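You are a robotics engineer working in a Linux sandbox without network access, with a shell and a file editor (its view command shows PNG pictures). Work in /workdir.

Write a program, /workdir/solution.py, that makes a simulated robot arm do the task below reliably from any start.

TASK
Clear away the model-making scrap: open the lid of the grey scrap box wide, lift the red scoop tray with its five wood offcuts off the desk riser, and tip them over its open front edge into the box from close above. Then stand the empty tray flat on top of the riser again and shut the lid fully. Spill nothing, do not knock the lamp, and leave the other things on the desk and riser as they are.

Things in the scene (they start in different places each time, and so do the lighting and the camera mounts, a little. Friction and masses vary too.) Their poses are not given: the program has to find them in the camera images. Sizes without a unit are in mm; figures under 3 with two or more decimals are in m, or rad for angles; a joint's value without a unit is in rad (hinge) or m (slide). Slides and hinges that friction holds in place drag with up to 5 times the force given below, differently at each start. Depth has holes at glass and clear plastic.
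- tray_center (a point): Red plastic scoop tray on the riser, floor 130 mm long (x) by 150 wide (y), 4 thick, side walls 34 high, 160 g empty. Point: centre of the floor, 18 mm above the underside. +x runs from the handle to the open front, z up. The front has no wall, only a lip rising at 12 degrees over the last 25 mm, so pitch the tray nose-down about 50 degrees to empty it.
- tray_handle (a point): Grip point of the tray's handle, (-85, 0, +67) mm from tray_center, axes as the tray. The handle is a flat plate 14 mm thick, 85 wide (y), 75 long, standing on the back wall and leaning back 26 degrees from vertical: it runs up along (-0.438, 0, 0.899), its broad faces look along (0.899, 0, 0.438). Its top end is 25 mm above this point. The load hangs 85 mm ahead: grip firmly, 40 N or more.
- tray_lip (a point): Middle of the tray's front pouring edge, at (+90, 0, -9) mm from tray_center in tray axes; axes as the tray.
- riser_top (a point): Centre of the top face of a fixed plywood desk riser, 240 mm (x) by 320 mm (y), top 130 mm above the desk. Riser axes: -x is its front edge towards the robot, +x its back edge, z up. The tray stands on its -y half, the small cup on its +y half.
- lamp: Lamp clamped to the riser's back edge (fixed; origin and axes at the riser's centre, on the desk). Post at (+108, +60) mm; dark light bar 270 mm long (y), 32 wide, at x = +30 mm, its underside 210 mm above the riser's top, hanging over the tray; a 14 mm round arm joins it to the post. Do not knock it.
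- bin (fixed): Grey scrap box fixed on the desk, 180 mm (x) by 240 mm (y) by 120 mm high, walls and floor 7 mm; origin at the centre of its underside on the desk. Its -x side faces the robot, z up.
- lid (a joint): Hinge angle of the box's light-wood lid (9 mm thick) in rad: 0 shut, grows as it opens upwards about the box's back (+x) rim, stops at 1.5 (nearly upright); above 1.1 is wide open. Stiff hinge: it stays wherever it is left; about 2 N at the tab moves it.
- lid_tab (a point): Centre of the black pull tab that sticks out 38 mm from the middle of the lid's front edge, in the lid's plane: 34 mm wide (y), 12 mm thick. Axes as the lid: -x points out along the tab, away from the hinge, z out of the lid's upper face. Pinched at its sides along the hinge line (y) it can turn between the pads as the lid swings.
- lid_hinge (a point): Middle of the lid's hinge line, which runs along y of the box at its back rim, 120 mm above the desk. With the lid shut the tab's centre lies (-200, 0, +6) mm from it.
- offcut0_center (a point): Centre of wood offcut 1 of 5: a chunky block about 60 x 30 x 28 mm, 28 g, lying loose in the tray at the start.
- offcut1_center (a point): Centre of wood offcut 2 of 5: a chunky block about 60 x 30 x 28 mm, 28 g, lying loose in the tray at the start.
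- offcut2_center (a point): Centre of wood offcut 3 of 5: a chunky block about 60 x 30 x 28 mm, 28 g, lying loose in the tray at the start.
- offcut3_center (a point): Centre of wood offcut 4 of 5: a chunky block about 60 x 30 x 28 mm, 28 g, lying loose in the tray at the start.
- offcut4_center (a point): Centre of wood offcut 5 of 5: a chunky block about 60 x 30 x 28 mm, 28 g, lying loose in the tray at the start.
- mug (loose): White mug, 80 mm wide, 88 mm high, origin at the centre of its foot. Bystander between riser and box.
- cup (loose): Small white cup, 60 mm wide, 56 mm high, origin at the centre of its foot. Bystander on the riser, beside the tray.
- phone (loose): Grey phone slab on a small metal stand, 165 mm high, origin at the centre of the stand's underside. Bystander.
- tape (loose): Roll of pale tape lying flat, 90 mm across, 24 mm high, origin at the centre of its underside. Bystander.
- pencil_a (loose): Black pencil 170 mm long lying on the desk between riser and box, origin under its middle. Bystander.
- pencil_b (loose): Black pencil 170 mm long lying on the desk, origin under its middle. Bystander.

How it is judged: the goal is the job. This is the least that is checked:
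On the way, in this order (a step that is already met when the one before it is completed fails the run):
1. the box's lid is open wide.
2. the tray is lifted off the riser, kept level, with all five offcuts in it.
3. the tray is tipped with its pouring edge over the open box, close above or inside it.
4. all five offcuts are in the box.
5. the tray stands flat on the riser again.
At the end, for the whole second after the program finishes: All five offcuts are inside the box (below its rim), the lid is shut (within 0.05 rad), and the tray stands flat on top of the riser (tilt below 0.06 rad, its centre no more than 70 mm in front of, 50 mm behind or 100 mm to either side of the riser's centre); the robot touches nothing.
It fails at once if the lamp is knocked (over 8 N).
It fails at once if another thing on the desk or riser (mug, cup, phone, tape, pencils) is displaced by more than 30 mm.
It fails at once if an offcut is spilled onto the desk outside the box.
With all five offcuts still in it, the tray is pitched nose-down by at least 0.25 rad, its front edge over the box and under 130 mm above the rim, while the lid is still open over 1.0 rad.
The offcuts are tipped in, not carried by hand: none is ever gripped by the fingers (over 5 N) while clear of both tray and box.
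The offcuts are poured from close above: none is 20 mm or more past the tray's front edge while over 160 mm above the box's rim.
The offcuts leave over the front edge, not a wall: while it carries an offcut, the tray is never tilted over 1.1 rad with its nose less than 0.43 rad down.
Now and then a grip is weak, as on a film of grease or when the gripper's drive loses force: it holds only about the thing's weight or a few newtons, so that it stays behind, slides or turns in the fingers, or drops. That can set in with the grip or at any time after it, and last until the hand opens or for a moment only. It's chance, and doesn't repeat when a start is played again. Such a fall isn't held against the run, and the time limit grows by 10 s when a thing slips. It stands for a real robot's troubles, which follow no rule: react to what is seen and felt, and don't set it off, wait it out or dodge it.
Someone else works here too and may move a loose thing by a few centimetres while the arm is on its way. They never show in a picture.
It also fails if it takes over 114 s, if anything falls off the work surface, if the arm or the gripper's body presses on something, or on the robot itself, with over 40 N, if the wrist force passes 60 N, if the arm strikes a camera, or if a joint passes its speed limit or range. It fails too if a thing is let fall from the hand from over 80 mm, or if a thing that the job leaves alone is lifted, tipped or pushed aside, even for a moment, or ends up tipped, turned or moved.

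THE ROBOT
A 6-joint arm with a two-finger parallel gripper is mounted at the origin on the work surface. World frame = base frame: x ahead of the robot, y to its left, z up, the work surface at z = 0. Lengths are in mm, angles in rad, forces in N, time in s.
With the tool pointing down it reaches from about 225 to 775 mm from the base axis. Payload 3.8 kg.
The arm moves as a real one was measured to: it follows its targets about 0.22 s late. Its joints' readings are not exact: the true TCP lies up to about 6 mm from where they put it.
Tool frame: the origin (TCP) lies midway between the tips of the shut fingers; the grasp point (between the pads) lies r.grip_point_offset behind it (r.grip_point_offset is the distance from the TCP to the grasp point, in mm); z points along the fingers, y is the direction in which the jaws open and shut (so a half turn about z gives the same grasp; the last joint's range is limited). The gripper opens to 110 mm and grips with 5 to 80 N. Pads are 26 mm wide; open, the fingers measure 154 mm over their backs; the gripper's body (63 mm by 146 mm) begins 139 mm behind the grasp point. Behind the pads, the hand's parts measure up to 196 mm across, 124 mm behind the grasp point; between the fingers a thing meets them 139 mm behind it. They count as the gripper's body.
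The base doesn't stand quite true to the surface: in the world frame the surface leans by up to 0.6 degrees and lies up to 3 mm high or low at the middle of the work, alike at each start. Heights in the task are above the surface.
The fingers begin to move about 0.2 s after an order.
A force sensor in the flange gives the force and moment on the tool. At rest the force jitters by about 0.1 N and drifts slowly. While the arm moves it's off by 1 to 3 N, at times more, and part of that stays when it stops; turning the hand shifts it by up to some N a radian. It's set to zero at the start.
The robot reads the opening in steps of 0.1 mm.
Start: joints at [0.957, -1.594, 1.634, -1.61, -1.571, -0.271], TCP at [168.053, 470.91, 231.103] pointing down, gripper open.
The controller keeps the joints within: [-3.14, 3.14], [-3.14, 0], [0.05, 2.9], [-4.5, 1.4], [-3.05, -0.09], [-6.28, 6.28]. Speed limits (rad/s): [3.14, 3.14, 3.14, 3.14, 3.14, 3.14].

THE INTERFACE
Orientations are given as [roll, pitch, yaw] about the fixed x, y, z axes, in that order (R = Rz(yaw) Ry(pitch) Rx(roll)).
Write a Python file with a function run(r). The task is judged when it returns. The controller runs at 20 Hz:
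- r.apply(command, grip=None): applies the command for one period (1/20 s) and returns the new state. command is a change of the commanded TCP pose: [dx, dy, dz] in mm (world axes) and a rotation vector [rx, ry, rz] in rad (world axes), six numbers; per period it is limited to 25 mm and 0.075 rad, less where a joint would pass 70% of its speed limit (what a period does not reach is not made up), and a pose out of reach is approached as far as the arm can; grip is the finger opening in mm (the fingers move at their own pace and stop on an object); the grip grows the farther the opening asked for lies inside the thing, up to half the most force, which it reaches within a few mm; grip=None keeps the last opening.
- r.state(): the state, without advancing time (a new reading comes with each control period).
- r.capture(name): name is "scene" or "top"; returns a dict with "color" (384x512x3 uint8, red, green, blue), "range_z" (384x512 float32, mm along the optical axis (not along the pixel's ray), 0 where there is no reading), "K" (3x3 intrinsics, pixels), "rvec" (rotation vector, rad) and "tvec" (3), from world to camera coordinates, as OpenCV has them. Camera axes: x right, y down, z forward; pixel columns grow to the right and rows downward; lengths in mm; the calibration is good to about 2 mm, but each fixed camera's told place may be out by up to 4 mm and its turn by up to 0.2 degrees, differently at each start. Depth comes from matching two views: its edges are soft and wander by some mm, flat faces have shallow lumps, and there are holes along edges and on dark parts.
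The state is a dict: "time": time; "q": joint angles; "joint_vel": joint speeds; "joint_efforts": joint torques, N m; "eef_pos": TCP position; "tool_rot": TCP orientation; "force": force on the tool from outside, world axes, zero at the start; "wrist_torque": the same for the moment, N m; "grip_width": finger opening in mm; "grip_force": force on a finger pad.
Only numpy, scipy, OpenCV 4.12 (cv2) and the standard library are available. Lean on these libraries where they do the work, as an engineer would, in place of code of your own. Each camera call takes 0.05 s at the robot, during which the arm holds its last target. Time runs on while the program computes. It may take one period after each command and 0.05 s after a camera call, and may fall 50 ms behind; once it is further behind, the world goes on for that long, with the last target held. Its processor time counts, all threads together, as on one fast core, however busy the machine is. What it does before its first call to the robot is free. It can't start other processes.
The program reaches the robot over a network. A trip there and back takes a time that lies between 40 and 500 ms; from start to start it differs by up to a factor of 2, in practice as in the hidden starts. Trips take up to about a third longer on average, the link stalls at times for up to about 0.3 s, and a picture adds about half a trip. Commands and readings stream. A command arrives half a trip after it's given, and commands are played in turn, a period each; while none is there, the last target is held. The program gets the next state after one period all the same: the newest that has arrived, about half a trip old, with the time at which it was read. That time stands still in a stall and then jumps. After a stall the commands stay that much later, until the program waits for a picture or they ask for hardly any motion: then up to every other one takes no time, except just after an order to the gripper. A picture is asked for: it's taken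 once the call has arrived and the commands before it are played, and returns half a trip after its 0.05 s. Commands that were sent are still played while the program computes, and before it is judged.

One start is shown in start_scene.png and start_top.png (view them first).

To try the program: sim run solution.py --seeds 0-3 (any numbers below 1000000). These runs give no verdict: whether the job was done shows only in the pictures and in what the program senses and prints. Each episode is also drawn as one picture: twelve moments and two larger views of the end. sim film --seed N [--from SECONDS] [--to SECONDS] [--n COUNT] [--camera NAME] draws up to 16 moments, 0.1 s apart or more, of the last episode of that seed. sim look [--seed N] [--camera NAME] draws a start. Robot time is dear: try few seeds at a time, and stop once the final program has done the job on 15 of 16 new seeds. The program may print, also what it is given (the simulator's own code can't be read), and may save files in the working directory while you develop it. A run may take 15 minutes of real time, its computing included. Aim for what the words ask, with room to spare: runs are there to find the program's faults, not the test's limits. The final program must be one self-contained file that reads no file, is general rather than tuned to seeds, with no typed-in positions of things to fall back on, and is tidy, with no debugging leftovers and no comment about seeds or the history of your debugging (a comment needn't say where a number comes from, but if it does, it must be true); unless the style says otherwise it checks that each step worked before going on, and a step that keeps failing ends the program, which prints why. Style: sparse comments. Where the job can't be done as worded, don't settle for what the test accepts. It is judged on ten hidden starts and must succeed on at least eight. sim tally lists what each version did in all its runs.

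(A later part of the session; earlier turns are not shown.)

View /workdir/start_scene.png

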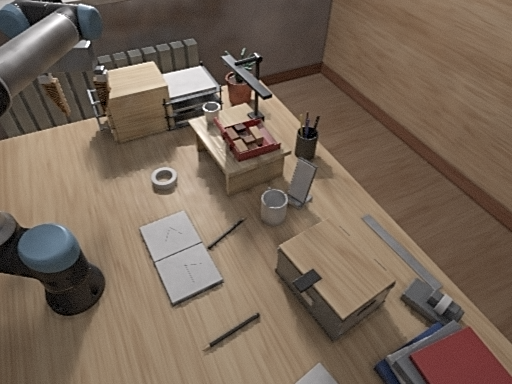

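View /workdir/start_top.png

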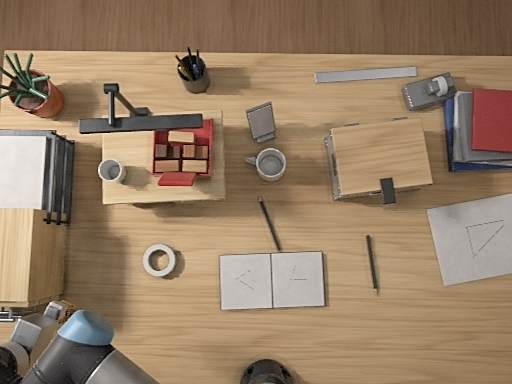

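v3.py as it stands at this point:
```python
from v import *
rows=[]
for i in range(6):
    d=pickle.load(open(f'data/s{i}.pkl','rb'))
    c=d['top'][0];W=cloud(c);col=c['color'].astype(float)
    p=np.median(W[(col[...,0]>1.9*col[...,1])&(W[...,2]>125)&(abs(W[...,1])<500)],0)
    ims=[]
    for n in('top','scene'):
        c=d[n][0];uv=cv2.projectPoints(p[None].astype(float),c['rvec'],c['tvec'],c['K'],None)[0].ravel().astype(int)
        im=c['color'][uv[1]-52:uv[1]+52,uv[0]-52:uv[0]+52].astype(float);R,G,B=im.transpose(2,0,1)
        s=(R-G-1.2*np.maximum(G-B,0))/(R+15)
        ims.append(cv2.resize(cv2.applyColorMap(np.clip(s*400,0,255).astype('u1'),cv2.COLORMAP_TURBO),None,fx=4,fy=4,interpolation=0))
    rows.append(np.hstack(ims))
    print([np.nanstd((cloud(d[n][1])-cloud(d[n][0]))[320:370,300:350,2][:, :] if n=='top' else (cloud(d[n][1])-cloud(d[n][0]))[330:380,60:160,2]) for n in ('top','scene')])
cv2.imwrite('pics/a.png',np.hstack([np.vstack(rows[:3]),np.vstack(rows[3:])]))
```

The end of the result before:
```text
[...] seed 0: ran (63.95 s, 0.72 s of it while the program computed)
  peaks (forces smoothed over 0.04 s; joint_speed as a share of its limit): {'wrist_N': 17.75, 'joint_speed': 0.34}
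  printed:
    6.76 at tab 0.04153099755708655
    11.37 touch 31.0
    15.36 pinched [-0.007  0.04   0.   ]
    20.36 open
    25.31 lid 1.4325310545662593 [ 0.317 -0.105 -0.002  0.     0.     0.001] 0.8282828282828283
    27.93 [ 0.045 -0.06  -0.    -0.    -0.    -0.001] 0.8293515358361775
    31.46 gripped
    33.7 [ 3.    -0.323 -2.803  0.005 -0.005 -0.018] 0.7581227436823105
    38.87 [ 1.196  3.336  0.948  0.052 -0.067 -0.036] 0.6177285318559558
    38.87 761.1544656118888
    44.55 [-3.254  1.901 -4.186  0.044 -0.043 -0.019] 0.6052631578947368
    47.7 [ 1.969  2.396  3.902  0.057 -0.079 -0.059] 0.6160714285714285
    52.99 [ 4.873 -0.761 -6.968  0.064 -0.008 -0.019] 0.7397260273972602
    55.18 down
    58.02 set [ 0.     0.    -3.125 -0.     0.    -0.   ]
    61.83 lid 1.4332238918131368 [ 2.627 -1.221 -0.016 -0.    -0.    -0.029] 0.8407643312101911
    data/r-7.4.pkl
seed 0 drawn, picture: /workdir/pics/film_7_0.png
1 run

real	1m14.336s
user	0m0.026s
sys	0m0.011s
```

View /workdir/pics/film_7_0.png

```bash
cd /workdir; cat > lg.py <<'E'
import pickle,sys,numpy as np
np.set_printoptions(precision=2,suppress=True,linewidth=200,floatmode='fixed')
L=pickle.load(open(sys.argv[1],'rb'));S=L['s'];c=S[0]['eef_pos']+np.cumsum([s['cmd'][:3] for s in S],0)
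for a in sys.argv[2:]:
    t0,t1,k=map(float,a.split(':'))
    for s,p in [(s,p) for s,p in zip(S,c) if t0<=s['time']<=t1][::int(k)]:
        print('%.2f'%s['time'],s['eef_pos'].round(1),'e',(p-s['eef_pos']).round(1),'F',s['force'],'M',s['wrist_torque'],'g',s['grip'] and round(s['grip'],1),'%.1f %.1f'%(s['grip_width'],s['grip_force']))
E
python3 lg.py data/r-7.4.pkl 9.8:12.5:3 15:22:6 29:34:4 34:55:12 55:59.5:3
cat > caps.py <<'E'
import pickle,sys,numpy as np,cv2
L=pickle.load(open(sys.argv[1],'rb'));o=[]
for t,n,c,s in L['c'][int(sys.argv[2]):][:24]:
    im=c['color'][...,::-1][(slice(40,300) if n=='top' else slice(60,320)),80:460].copy();im=cv2.resize(im,None,fx=1.25,fy=1.25);cv2.putText(im,'%.1f'%t,(5,20),0,.6,(0,255,0),2);o.append(im)
while len(o)%4:o.append(o[0]*0)
cv2.imwrite('pics/a.png',np.vstack([np.hstack(o[i:i+4]) for i in range(0,len(o),4)]))
E
python3 caps.py data/r-7.4.pkl 4
```

View /workdir/pics/a.png

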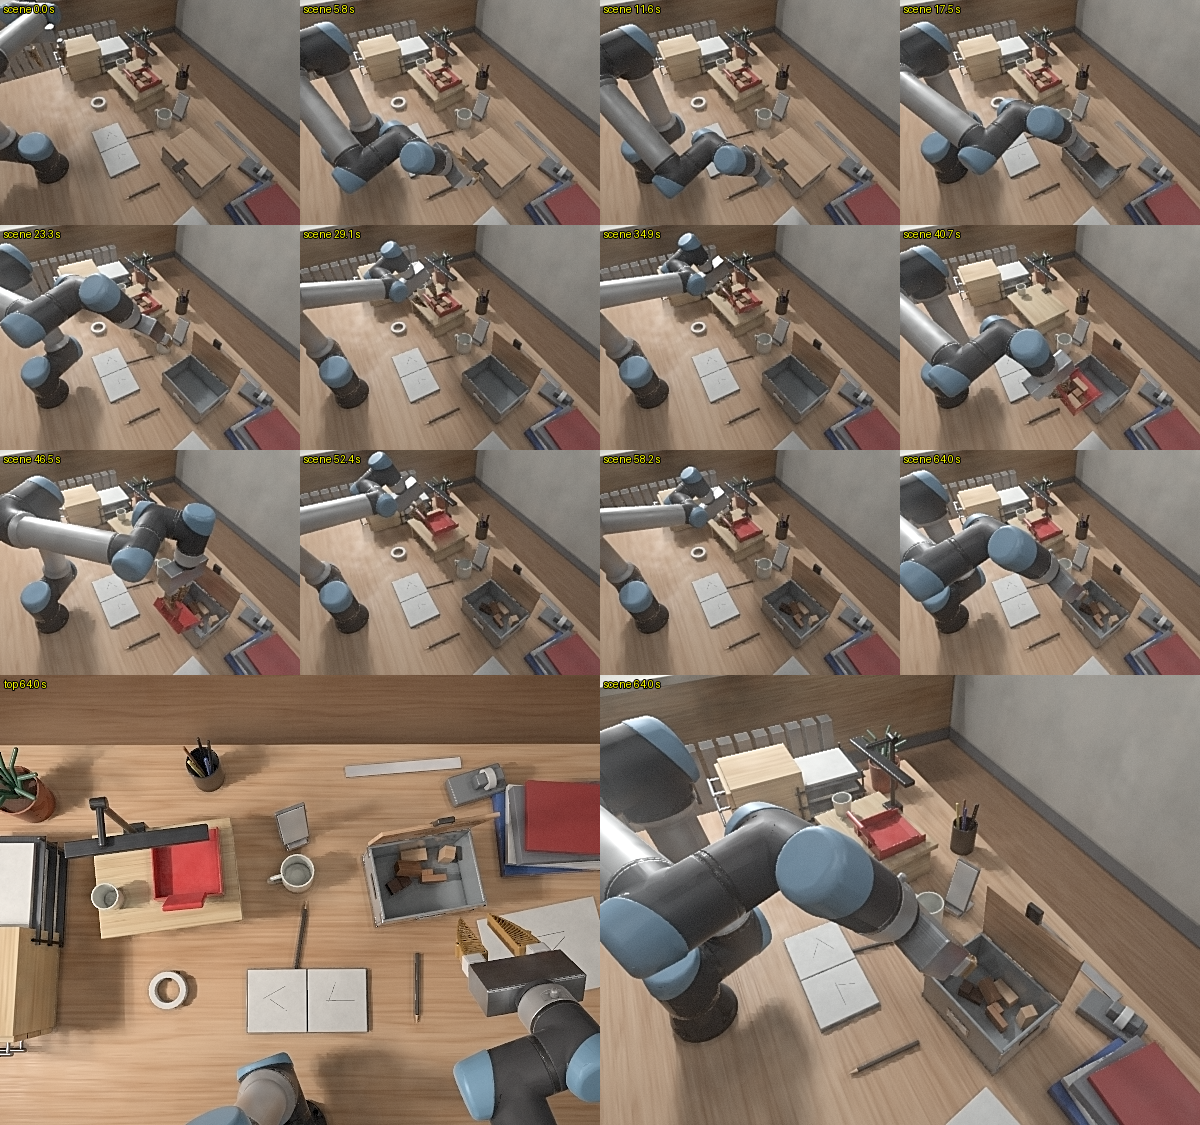

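```text
9.82 [ 485.50 -322.20  126.10] e [-0.00  0.00  0.00] F [ 5.97 -6.29  5.58] M [-0.49  1.15 -0.08] g 38.8 40.8 0.0
9.95 [ 485.50 -322.30  126.10] e [ 0.00  0.00 -0.00] F [ 6.00 -6.38  5.98] M [-0.50  1.14 -0.08] g 38.0 40.1 0.0
10.12 [ 485.50 -322.20  126.10] e [-0.00  0.00  0.00] F [ 6.24 -6.62  5.88] M [-0.50  1.15 -0.08] g 37.2 39.3 0.0
10.27 [ 485.50 -322.20  126.10] e [-0.00  0.00 -0.00] F [ 5.95 -6.16  5.57] M [-0.49  1.15 -0.08] g 36.5 38.6 0.0
10.41 [ 485.50 -322.20  126.10] e [-0.00  0.00  0.00] F [ 5.73 -6.49  5.76] M [-0.49  1.15 -0.08] g 35.8 37.9 0.0
10.57 [ 485.50 -322.20  126.10] e [-0.00  0.00  0.00] F [ 5.76 -6.69  5.68] M [-0.49  1.14 -0.08] g 35.0 37.1 0.0
10.70 [ 485.50 -322.20  126.10] e [-0.00  0.00 -0.00] F [ 6.14 -6.33  5.70] M [-0.50  1.15 -0.08] g 34.2 36.4 0.0
10.87 [ 485.50 -322.20  126.10] e [-0.00 -0.00  0.00] F [ 5.86 -5.89  5.96] M [-0.35  1.16  0.02] g 33.5 35.6 0.3
11.01 [ 485.50 -322.10  126.00] e [-0.00 -0.20  0.10] F [ 5.43 -4.50  6.01] M [0.05 1.24 0.30] g 32.8 34.9 1.0
11.17 [ 485.50 -321.90  126.00] e [-0.00 -0.40  0.10] F [ 4.08 -3.03  6.57] M [0.55 1.35 0.64] g 32.0 34.1 2.0
11.32 [ 485.50 -321.70  125.90] e [-0.00 -0.50  0.20] F [ 3.31 -2.14  6.73] M [0.87 1.43 0.89] g 31.2 33.4 3.6
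11.45 [ 485.50 -321.70  126.00] e [-0.00 -0.50  0.10] F [ 3.25 -1.87  6.93] M [0.87 1.44 0.89] g None 32.7 7.0
11.61 [ 485.50 -321.60  125.90] e [-0.00 -0.60  0.20] F [ 2.23 -0.65  7.99] M [1.26 1.57 1.20] g None 32.2 12.9
11.74 [ 485.50 -321.60  125.90] e [-0.00 -0.70  0.20] F [ 2.04 -0.26  8.19] M [1.38 1.64 1.35] g None 31.6 27.4
11.92 [ 485.50 -321.60  125.90] e [-0.00 -0.70  0.20] F [ 2.24 -0.41  8.22] M [1.36 1.65 1.35] g None 31.6 29.3
12.07 [ 485.50 -321.60  125.90] e [-0.00 -0.70  0.20] F [ 2.49 -0.66  8.28] M [1.37 1.65 1.35] g None 31.6 29.3
12.21 [ 485.50 -321.60  125.90] e [-0.00 -0.70  0.20] F [ 1.77 -0.29  8.48] M [1.37 1.66 1.35] g None 31.6 29.3
12.36 [ 485.50 -321.60  125.90] e [-0.00 -0.70  0.20] F [ 2.32 -0.50  7.88] M [1.36 1.65 1.35] g None 31.6 29.3
15.00 [ 485.40 -321.30  126.00] e [ 0.00 -0.50  0.00] F [ 11.91 -10.98   0.95] M [-1.57  0.43 -0.84] g 31 31.6 29.1
15.32 [ 485.40 -321.50  126.00] e [ 0.10 -0.70  0.10] F [ 7.24 -6.98  5.18] M [-0.33  1.03  0.10] g 31 31.6 29.1
15.62 [ 485.50 -321.60  126.00] e [ 0.60 -0.50  4.90] F [ 2.83 -2.42  8.65] M [0.99 1.58 1.08] g None 31.6 29.2
15.92 [ 485.60 -321.40  128.10] e [ 4.30  0.00 26.90] F [ 8.02 -3.19 -0.14] M [0.16 1.69 0.56] g None 31.6 29.2
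16.22 [ 488.10 -321.10  146.00] e [ 9.20  0.90 34.80] F [ 3.44 -2.43  0.61] M [0.43 3.01 0.92] g None 31.6 29.7
16.50 [ 493.90 -320.10  169.90] e [14.10  1.80 35.70] F [ 3.41 -1.71 -0.41] M [0.53 3.37 1.03] g None 31.6 30.1
16.82 [ 503.70 -318.30  195.90] e [17.90  2.50 32.80] F [ 4.22 -1.92 -0.52] M [0.52 3.19 0.97] g None 31.6 30.4
17.11 [ 515.90 -316.20  218.70] e [22.30  3.30 31.00] F [ 4.28 -1.60  0.01] M [0.55 3.18 0.98] g None 31.6 30.6
17.41 [ 531.30 -313.40  240.50] e [25.90  3.90 28.00] F [ 4.63 -1.94 -2.03] M [0.62 3.25 1.01] g None 31.6 30.8
17.72 [ 549.90 -310.00  260.50] e [28.60  4.30 24.10] F [ 3.43  0.41 -2.25] M [0.74 3.38 1.09] g None 31.8 30.9
18.02 [ 570.40 -306.40  277.50] e [31.30  4.80 20.20] F [ 3.32 -0.16 -2.42] M [0.85 3.57 1.19] g None 31.8 30.8
18.32 [ 592.90 -302.30  291.70] e [33.40  5.10 16.00] F [ 2.26 -0.45 -1.60] M [1.04 3.80 1.33] g None 31.8 30.8
18.60 [ 615.60 -298.20  302.30] e [36.40  5.60 12.10] F [ 0.53  1.02 -1.34] M [1.19 3.98 1.45] g None 31.8 31.0
18.89 [ 640.20 -293.80  310.20] e [29.20  4.20  7.00] F [ 1.47  1.22 -0.13] M [1.33 4.08 1.57] g None 31.8 31.2
19.21 [ 663.20 -289.60  314.80] e [7.00 0.20 2.50] F [ 0.52  1.67 -0.84] M [1.24 4.27 1.53] g None 31.8 31.4
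19.52 [ 669.10 -288.50  315.50] e [ 1.10 -0.90  1.80] F [ 0.34  1.33 -1.32] M [1.15 4.45 1.52] g None 31.8 31.5
19.81 [ 669.50 -288.40  315.50] e [ 0.70 -1.00  1.70] F [ 0.81  1.86 -1.39] M [1.21 4.48 1.56] g None 31.8 31.5
20.12 [ 669.60 -288.40  315.50] e [ 0.60 -1.00  1.70] F [ 0.03  1.91 -1.03] M [1.21 4.49 1.56] g None 31.8 31.5
20.41 [ 669.60 -288.40  315.50] e [ 0.60 -1.00  1.70] F [ 0.09  2.22 -1.11] M [1.22 4.49 1.57] g 64 31.8 31.5
20.71 [ 669.60 -288.40  315.50] e [ 0.60 -1.00  1.70] F [ 0.45  2.13 -1.43] M [1.21 4.48 1.57] g None 31.8 31.5
21.00 [ 670.20 -289.40  317.30] e [-0.70 -0.10  1.00] F [ 5.81 -7.13  5.64] M [-0.50  1.14 -0.09] g None 63.7 0.0
21.32 [ 669.60 -289.50  318.10] e [-23.60  -4.20  35.80] F [ 5.96 -5.80  4.48] M [-0.47  1.16 -0.08] g None 64.0 0.0
21.62 [ 653.20 -292.70  343.00] e [-16.10  -2.60  24.10] F [ 6.27 -6.53  5.55] M [-0.51  1.14 -0.09] g None 64.0 0.0
21.92 [ 638.80 -295.20  364.70] e [-27.60  -4.70   2.50] F [ 6.31 -6.88  6.62] M [-0.50  1.12 -0.08] g None 64.0 0.0
29.01 [529.00 234.30 194.20] e [ 0.00 -0.00 -0.00] F [-4.53  0.51 -0.55] M [-0.12  1.25  0.00] g 30.0 64.0 0.0
29.20 [529.00 234.30 194.20] e [ 0.00  0.00 -0.00] F [-4.69 -0.03 -0.33] M [-0.12  1.25  0.00] g 26.0 47.1 0.0
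29.40 [529.00 234.30 194.20] e [ 0.00  0.00 -0.00] F [-4.64  0.02 -0.54] M [-0.13  1.25 -0.00] g 22.0 30.1 0.0
29.60 [529.00 234.30 194.20] e [-0.00  0.00 -0.00] F [-4.67 -0.01 -0.52] M [-0.12  1.26  0.00] g 18.0 25.9 0.0
29.79 [529.00 234.30 194.20] e [ 0.00  0.00 -0.00] F [-4.97  0.23 -0.94] M [-0.12  1.26 -0.00] g 14.0 22.2 0.0
30.01 [528.90 234.30 194.10] e [0.10 0.00 0.10] F [-5.07  0.22 -1.44] M [-0.13  1.52  0.02] g 10.0 17.9 0.4
30.15 [528.80 234.20 193.90] e [0.20 0.00 0.20] F [-5.51 -0.42 -1.65] M [-0.17  1.64  0.01] g 6.0 15.2 0.6
30.40 [528.90 234.30 194.00] e [ 0.10 -0.10  0.20] F [-4.11  0.66 -1.87] M [-0.02  1.32  0.16] g 2.0 12.2 40.0
30.58 [528.90 234.30 194.00] e [ 0.10 -0.10  0.20] F [-4.35  0.51 -2.27] M [-0.02  1.31  0.17] g None 12.2 40.0
30.81 [528.90 234.30 194.00] e [ 0.10 -0.10  0.20] F [-4.45  0.67 -1.63] M [-0.01  1.31  0.17] g None 12.2 40.0
31.00 [528.90 234.30 194.00] e [ 0.10 -0.10  0.20] F [-4.23  0.37 -1.76] M [-0.01  1.30  0.17] g None 12.2 40.0
31.20 [528.90 234.30 194.00] e [ 0.10 -0.10  0.20] F [-3.96  0.68 -1.89] M [-0.02  1.30  0.17] g None 12.2 40.0
31.39 [528.90 234.30 194.00] e [ 0.10 -0.10  0.20] F [-4.20  0.58 -1.76] M [-0.01  1.31  0.16] g None 12.2 40.0
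31.60 [528.90 234.30 194.00] e [ 0.10 -0.10  0.70] F [-3.97  0.45 -2.02] M [-0.02  1.31  0.17] g None 12.2 40.0
31.78 [528.90 234.30 194.00] e [ 0.10 -0.10  5.30] F [-3.97  0.63 -2.20] M [-0.03  1.31  0.15] g None 12.2 40.0
31.98 [528.80 234.20 194.90] e [ 0.20  0.00 12.20] F [-3.95  0.21 -3.46] M [-0.17  1.71  0.02] g None 12.2 40.0
32.20 [528.70 234.20 196.90] e [ 0.30  0.10 18.20] F [-4.48  0.03 -4.02] M [-0.20  1.84 -0.00] g None 12.2 40.0
32.41 [528.70 234.20 202.10] e [ 0.30  0.10 20.00] F [-4.14  1.23 -4.43] M [-0.16  1.83  0.02] g None 12.2 40.0
32.59 [528.70 234.20 208.90] e [ 0.30  0.00 15.30] F [-4.54 -1.04 -3.74] M [-0.22  1.82 -0.02] g None 12.2 40.0
32.80 [528.80 234.20 216.80] e [0.20 0.00 7.40] F [-4.81 -0.14 -4.06] M [-0.19  1.82 -0.01] g None 12.2 40.0
33.01 [528.80 234.20 221.90] e [0.20 0.00 2.20] F [-4.84  0.21 -3.43] M [-0.19  1.79  0.00] g None 12.2 40.0
33.20 [528.70 234.20 223.30] e [0.30 0.00 0.80] F [-4.34  0.08 -3.54] M [-0.19  1.80  0.00] g None 12.2 40.0
33.41 [528.70 234.20 223.60] e [0.30 0.10 0.60] F [-3.76  0.34 -3.90] M [-0.19  1.80 -0.00] g None 12.2 40.0
33.60 [528.70 234.20 223.60] e [0.30 0.00 0.50] F [-3.80  0.10 -3.89] M [-0.18  1.81  0.00] g None 12.2 40.0
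34.40 [528.70 234.20 223.60] e [0.20 0.00 0.50] F [-3.89  0.34 -4.03] M [-0.18  1.80  0.00] g None 12.2 40.0
35.02 [523.00 233.40 229.30] e [-35.10  -6.50  36.70] F [-3.79  0.16 -5.48] M [-0.19  1.78  0.00] g None 12.2 40.0
35.62 [466.40 203.20 285.90] e [-16.40 -71.10   9.00] F [-4.64  1.52 -3.49] M [-0.04  1.84  0.09] g None 12.2 40.0
36.21 [445.40  85.40 294.50] e [ -9.70 -84.40   0.80] F [-5.04 -0.98 -4.26] M [-0.28  1.80 -0.02] g None 12.2 40.0
36.82 [431.10 -45.30 294.80] e [ -9.80 -85.00   0.90] F [-3.89 -0.31 -3.43] M [-0.25  1.76  0.01] g None 12.2 40.0
37.42 [ 416.90 -176.10  295.70] e [-10.00 -85.30   0.40] F [-4.21 -0.11 -3.92] M [-0.31  1.80 -0.01] g None 12.2 40.0
38.00 [ 403.20 -299.00  291.40] e [ -4.60 -38.20 -46.10] F [-5.21  0.02 -2.57] M [-0.41  1.77 -0.05] g None 12.2 40.0
38.61 [ 398.50 -337.30  225.00] e [ 0.10 -0.40 -8.60] F [-5.77  0.04 -4.46] M [-0.35  1.88  0.01] g None 12.2 40.0
39.90 [ 398.40 -337.60  216.10] e [1.80 0.20 3.90] F [-4.86  0.80 -3.47] M [-0.31  1.80  0.02] g None 12.2 40.0
40.49 [ 402.80 -336.80  225.20] e [ 6.70  1.00 11.00] F [-5.07 -0.27 -3.99] M [-0.28  1.56 -0.00] g None 12.2 40.0
41.09 [ 413.20 -335.00  240.80] e [8.90 1.40 9.70] F [-5.62 -0.82 -2.92] M [-0.19  1.03 -0.00] g None 12.2 40.0
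41.70 [ 427.10 -332.60  254.70] e [10.60  1.80  7.90] F [-5.72 -0.05 -2.95] M [-0.09  0.56 -0.01] g None 12.2 40.0
42.29 [ 443.50 -329.70  265.80] e [12.40  2.20  6.00] F [-5.81 -0.72 -1.48] M [-0.01 -0.02 -0.02] g None 12.1 40.0
42.87 [ 461.80 -326.50  273.80] e [14.70  2.60  4.10] F [-5.64 -0.10 -1.67] M [ 0.08 -0.46 -0.02] g None 12.1 40.0
43.49 [ 483.80 -322.70  279.10] e [13.10  2.40  1.50] F [-5.93  0.11 -1.13] M [ 0.18 -0.94 -0.02] g None 12.1 40.0
44.10 [ 498.10 -320.10  280.50] e [0.30 0.00 0.20] F [-6.02 -1.00 -0.84] M [ 0.19 -1.22 -0.02] g None 12.1 40.0
45.35 [ 498.40 -320.00  280.60] e [-1.20 -0.20  0.00] F [-6.53 -0.77 -1.11] M [ 0.21 -1.22 -0.02] g None 12.1 40.0
45.95 [ 488.90 -321.80  279.40] e [-34.90  -6.10  -8.60] F [-4.67 -0.64 -1.66] M [ 0.20 -1.18 -0.02] g None 12.1 40.0
46.56 [ 443.30 -330.00  265.20] e [-27.80  -4.80 -21.80] F [-4.73  0.13 -1.15] M [ 0.01 -0.05 -0.01] g None 12.1 40.0
47.15 [ 409.10 -335.60  234.30] e [-10.50  -2.10 -17.90] F [-5.48 -0.17 -1.16] M [-0.19  1.04  0.00] g None 12.1 40.0
48.45 [ 398.50 -337.70  216.20] e [ 0.10 -0.10  0.20] F [-4.83 -0.23 -1.74] M [-0.27  1.51 -0.00] g None 12.1 40.0
49.05 [ 398.50 -337.60  223.70] e [ 0.80  6.00 47.20] F [-5.00 -0.69 -3.36] M [-0.28  1.58 -0.01] g None 12.1 40.0
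49.64 [ 402.40 -305.20  288.60] e [ 8.50 79.30  7.50] F [-5.23 -0.96 -1.83] M [-0.38  1.50 -0.06] g None 12.1 40.0
50.23 [ 416.00 -185.10  296.00] e [ 9.20 90.40 -0.30] F [-5.19 -0.01 -1.91] M [-0.24  1.51 -0.01] g None 12.1 40.0
50.73 [428.20 -74.10 295.30] e [ 11.40 110.60  -0.10] F [-4.70  0.64 -1.48] M [-0.21  1.52  0.00] g None 12.1 40.0
51.43 [443.10  64.20 294.70] e [ 11.00 103.10  -0.20] F [-4.53  0.24 -2.65] M [-0.20  1.54 -0.00] g None 12.1 40.0
52.03 [460.90 189.50 290.60] e [ 47.60  42.00 -45.50] F [-5.21  0.66 -1.77] M [-0.07  1.56  0.04] g None 12.1 40.0
52.65 [519.30 232.60 233.80] e [ 9.70  1.70 -9.60] F [-3.38  0.17 -2.58] M [-0.15  1.48 -0.01] g None 12.1 40.0
53.88 [528.90 234.20 223.90] e [ 0.10  0.00 -2.40] F [-4.72  0.43 -1.70] M [-0.15  1.52 -0.00] g None 12.1 40.0
54.47 [528.90 234.20 212.20] e [  0.10   0.00 -11.90] F [-4.58  0.66 -2.51] M [-0.14  1.53  0.01] g None 12.1 40.0
55.00 [528.80 234.20 200.20] e [ 0.10  0.00 -0.00] F [-5.18  0.72 -2.32] M [-0.14  1.55  0.00] g None 12.1 40.0
55.18 [528.80 234.20 200.00] e [0.10 0.00 0.20] F [-4.80  0.39 -2.70] M [-0.15  1.54  0.00] g None 12.1 40.0
55.30 [528.80 234.20 199.90] e [ 0.10  0.00 -0.40] F [-5.07  0.14 -2.32] M [-0.14  1.54  0.01] g None 12.1 40.0
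55.48 [528.90 234.20 199.90] e [ 0.10  0.00 -1.10] F [-4.79  0.63 -2.14] M [-0.14  1.54  0.01] g None 12.1 40.0
55.62 [528.90 234.20 199.60] e [ 0.10  0.00 -1.60] F [-4.68 -0.06 -2.07] M [-0.15  1.53  0.00] g None 12.1 40.0
55.77 [528.80 234.20 199.00] e [ 0.10  0.00 -1.70] F [-4.87  0.02 -2.05] M [-0.16  1.53 -0.01] g None 12.1 40.0
55.92 [528.80 234.20 198.30] e [ 0.10  0.00 -1.70] F [-4.93 -0.01 -2.43] M [-0.16  1.54 -0.00] g None 12.1 40.0
56.07 [528.80 234.20 197.60] e [ 0.10  0.00 -1.80] F [-4.84 -0.29 -2.14] M [-0.16  1.53 -0.01] g None 12.1 40.0
56.23 [528.90 234.20 196.70] e [ 0.10  0.00 -1.70] F [-4.73 -0.55 -3.03] M [-0.16  1.55 -0.02] g None 12.1 40.0
56.37 [528.80 234.20 196.10] e [ 0.10  0.00 -1.80] F [-4.11 -0.77 -1.99] M [-0.16  1.53 -0.01] g None 12.1 40.0
56.53 [528.80 234.20 195.20] e [ 0.10  0.00 -1.70] F [-4.19  0.06 -1.94] M [-0.16  1.50 -0.00] g None 12.1 40.0
56.67 [528.90 234.30 194.70] e [ 0.10  0.00 -1.90] F [-4.77  0.30 -0.79] M [-0.15  1.36  0.00] g None 12.1 40.0
56.83 [529.00 234.30 194.00] e [ 0.00 -0.00 -1.90] F [-5.58 -0.10  0.22] M [-0.15  1.28 -0.01] g None 12.1 40.0
56.98 [529.10 234.30 193.40] e [-0.10 -0.00 -2.20] F [-6.58 -0.55  3.16] M [-0.18  1.21 -0.01] g None 12.2 40.0
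57.12 [529.30 234.30 193.30] e [-0.30 -0.10 -2.30] F [-8.31 -0.47  8.17] M [-0.21  1.13 -0.04] g None 12.1 40.0
57.27 [529.60 234.40 193.20] e [-0.60 -0.10 -2.10] F [-10.17  -0.92  12.67] M [-0.27  1.02 -0.07] g None 12.1 40.0
57.43 [529.80 234.40 193.10] e [-0.80 -0.20 -2.00] F [-10.93  -0.52  15.11] M [-0.29  0.95 -0.08] g None 12.1 40.0
57.58 [529.80 234.40 193.10] e [-0.80 -0.20 -2.00] F [-10.59  -1.03  16.04] M [-0.29  0.94 -0.09] g None 12.1 40.0
57.72 [529.80 234.40 193.00] e [-0.80 -0.20 -2.00] F [-11.28  -0.90  15.92] M [-0.31  0.98 -0.10] g None 12.1 40.0
57.87 [529.80 234.40 193.00] e [-0.80 -0.20 -2.00] F [-11.30  -1.07  15.63] M [-0.32  0.99 -0.09] g None 12.1 40.0
58.02 [529.80 234.40 193.00] e [-0.80 -0.20 -2.00] F [-11.55  -1.32  16.37] M [-0.32  0.99 -0.09] g None 12.1 40.0
58.17 [529.80 234.40 193.00] e [-0.80 -0.20 -2.00] F [-11.10  -1.51  16.42] M [-0.32  0.99 -0.09] g None 12.1 40.0
58.33 [529.80 234.40 193.00] e [-0.80 -0.20 -2.00] F [-11.36  -1.19  16.16] M [-0.31  0.99 -0.10] g None 12.1 40.0
58.48 [529.30 234.40 192.00] e [-0.30 -0.10 -1.00] F [-4.99  0.02 -0.63] M [-0.13  1.36 -0.01] g None 23.7 0.0
58.62 [529.00 234.30 191.10] e [-0.10 -0.00  0.20] F [-4.62  0.65 -0.44] M [-0.10  1.24  0.02] g None 48.6 0.0
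58.78 [529.00 234.30 191.00] e [-3.60 -0.40  7.80] F [-4.23  0.91 -0.56] M [-0.10  1.24  0.01] g None 50.0 0.0
58.93 [528.80 234.20 191.20] e [-16.20  -1.90  34.80] F [-4.44  0.88 -1.23] M [-0.11  1.26  0.01] g None 50.0 0.0
59.08 [526.90 234.00 195.00] e [-36.00  -5.50  66.20] F [-3.68  0.17 -1.93] M [-0.12  1.27 -0.00] g None 50.0 0.0
59.23 [519.30 233.10 211.50] e [-47.70 -22.20  72.50] F [-3.49  0.44 -2.10] M [-0.11  1.22  0.01] g None 50.0 0.0
59.38 [502.90 230.30 242.30] e [-37.30 -56.60  51.90] F [-3.19  1.39 -0.05] M [-0.02  1.18  0.06] g None 50.0 0.0
59.50 [488.00 222.70 264.30] e [-22.20 -93.30  36.60] F [-5.06 -0.08  0.56] M [0.05 1.25 0.09] g None 50.0 0.0
```

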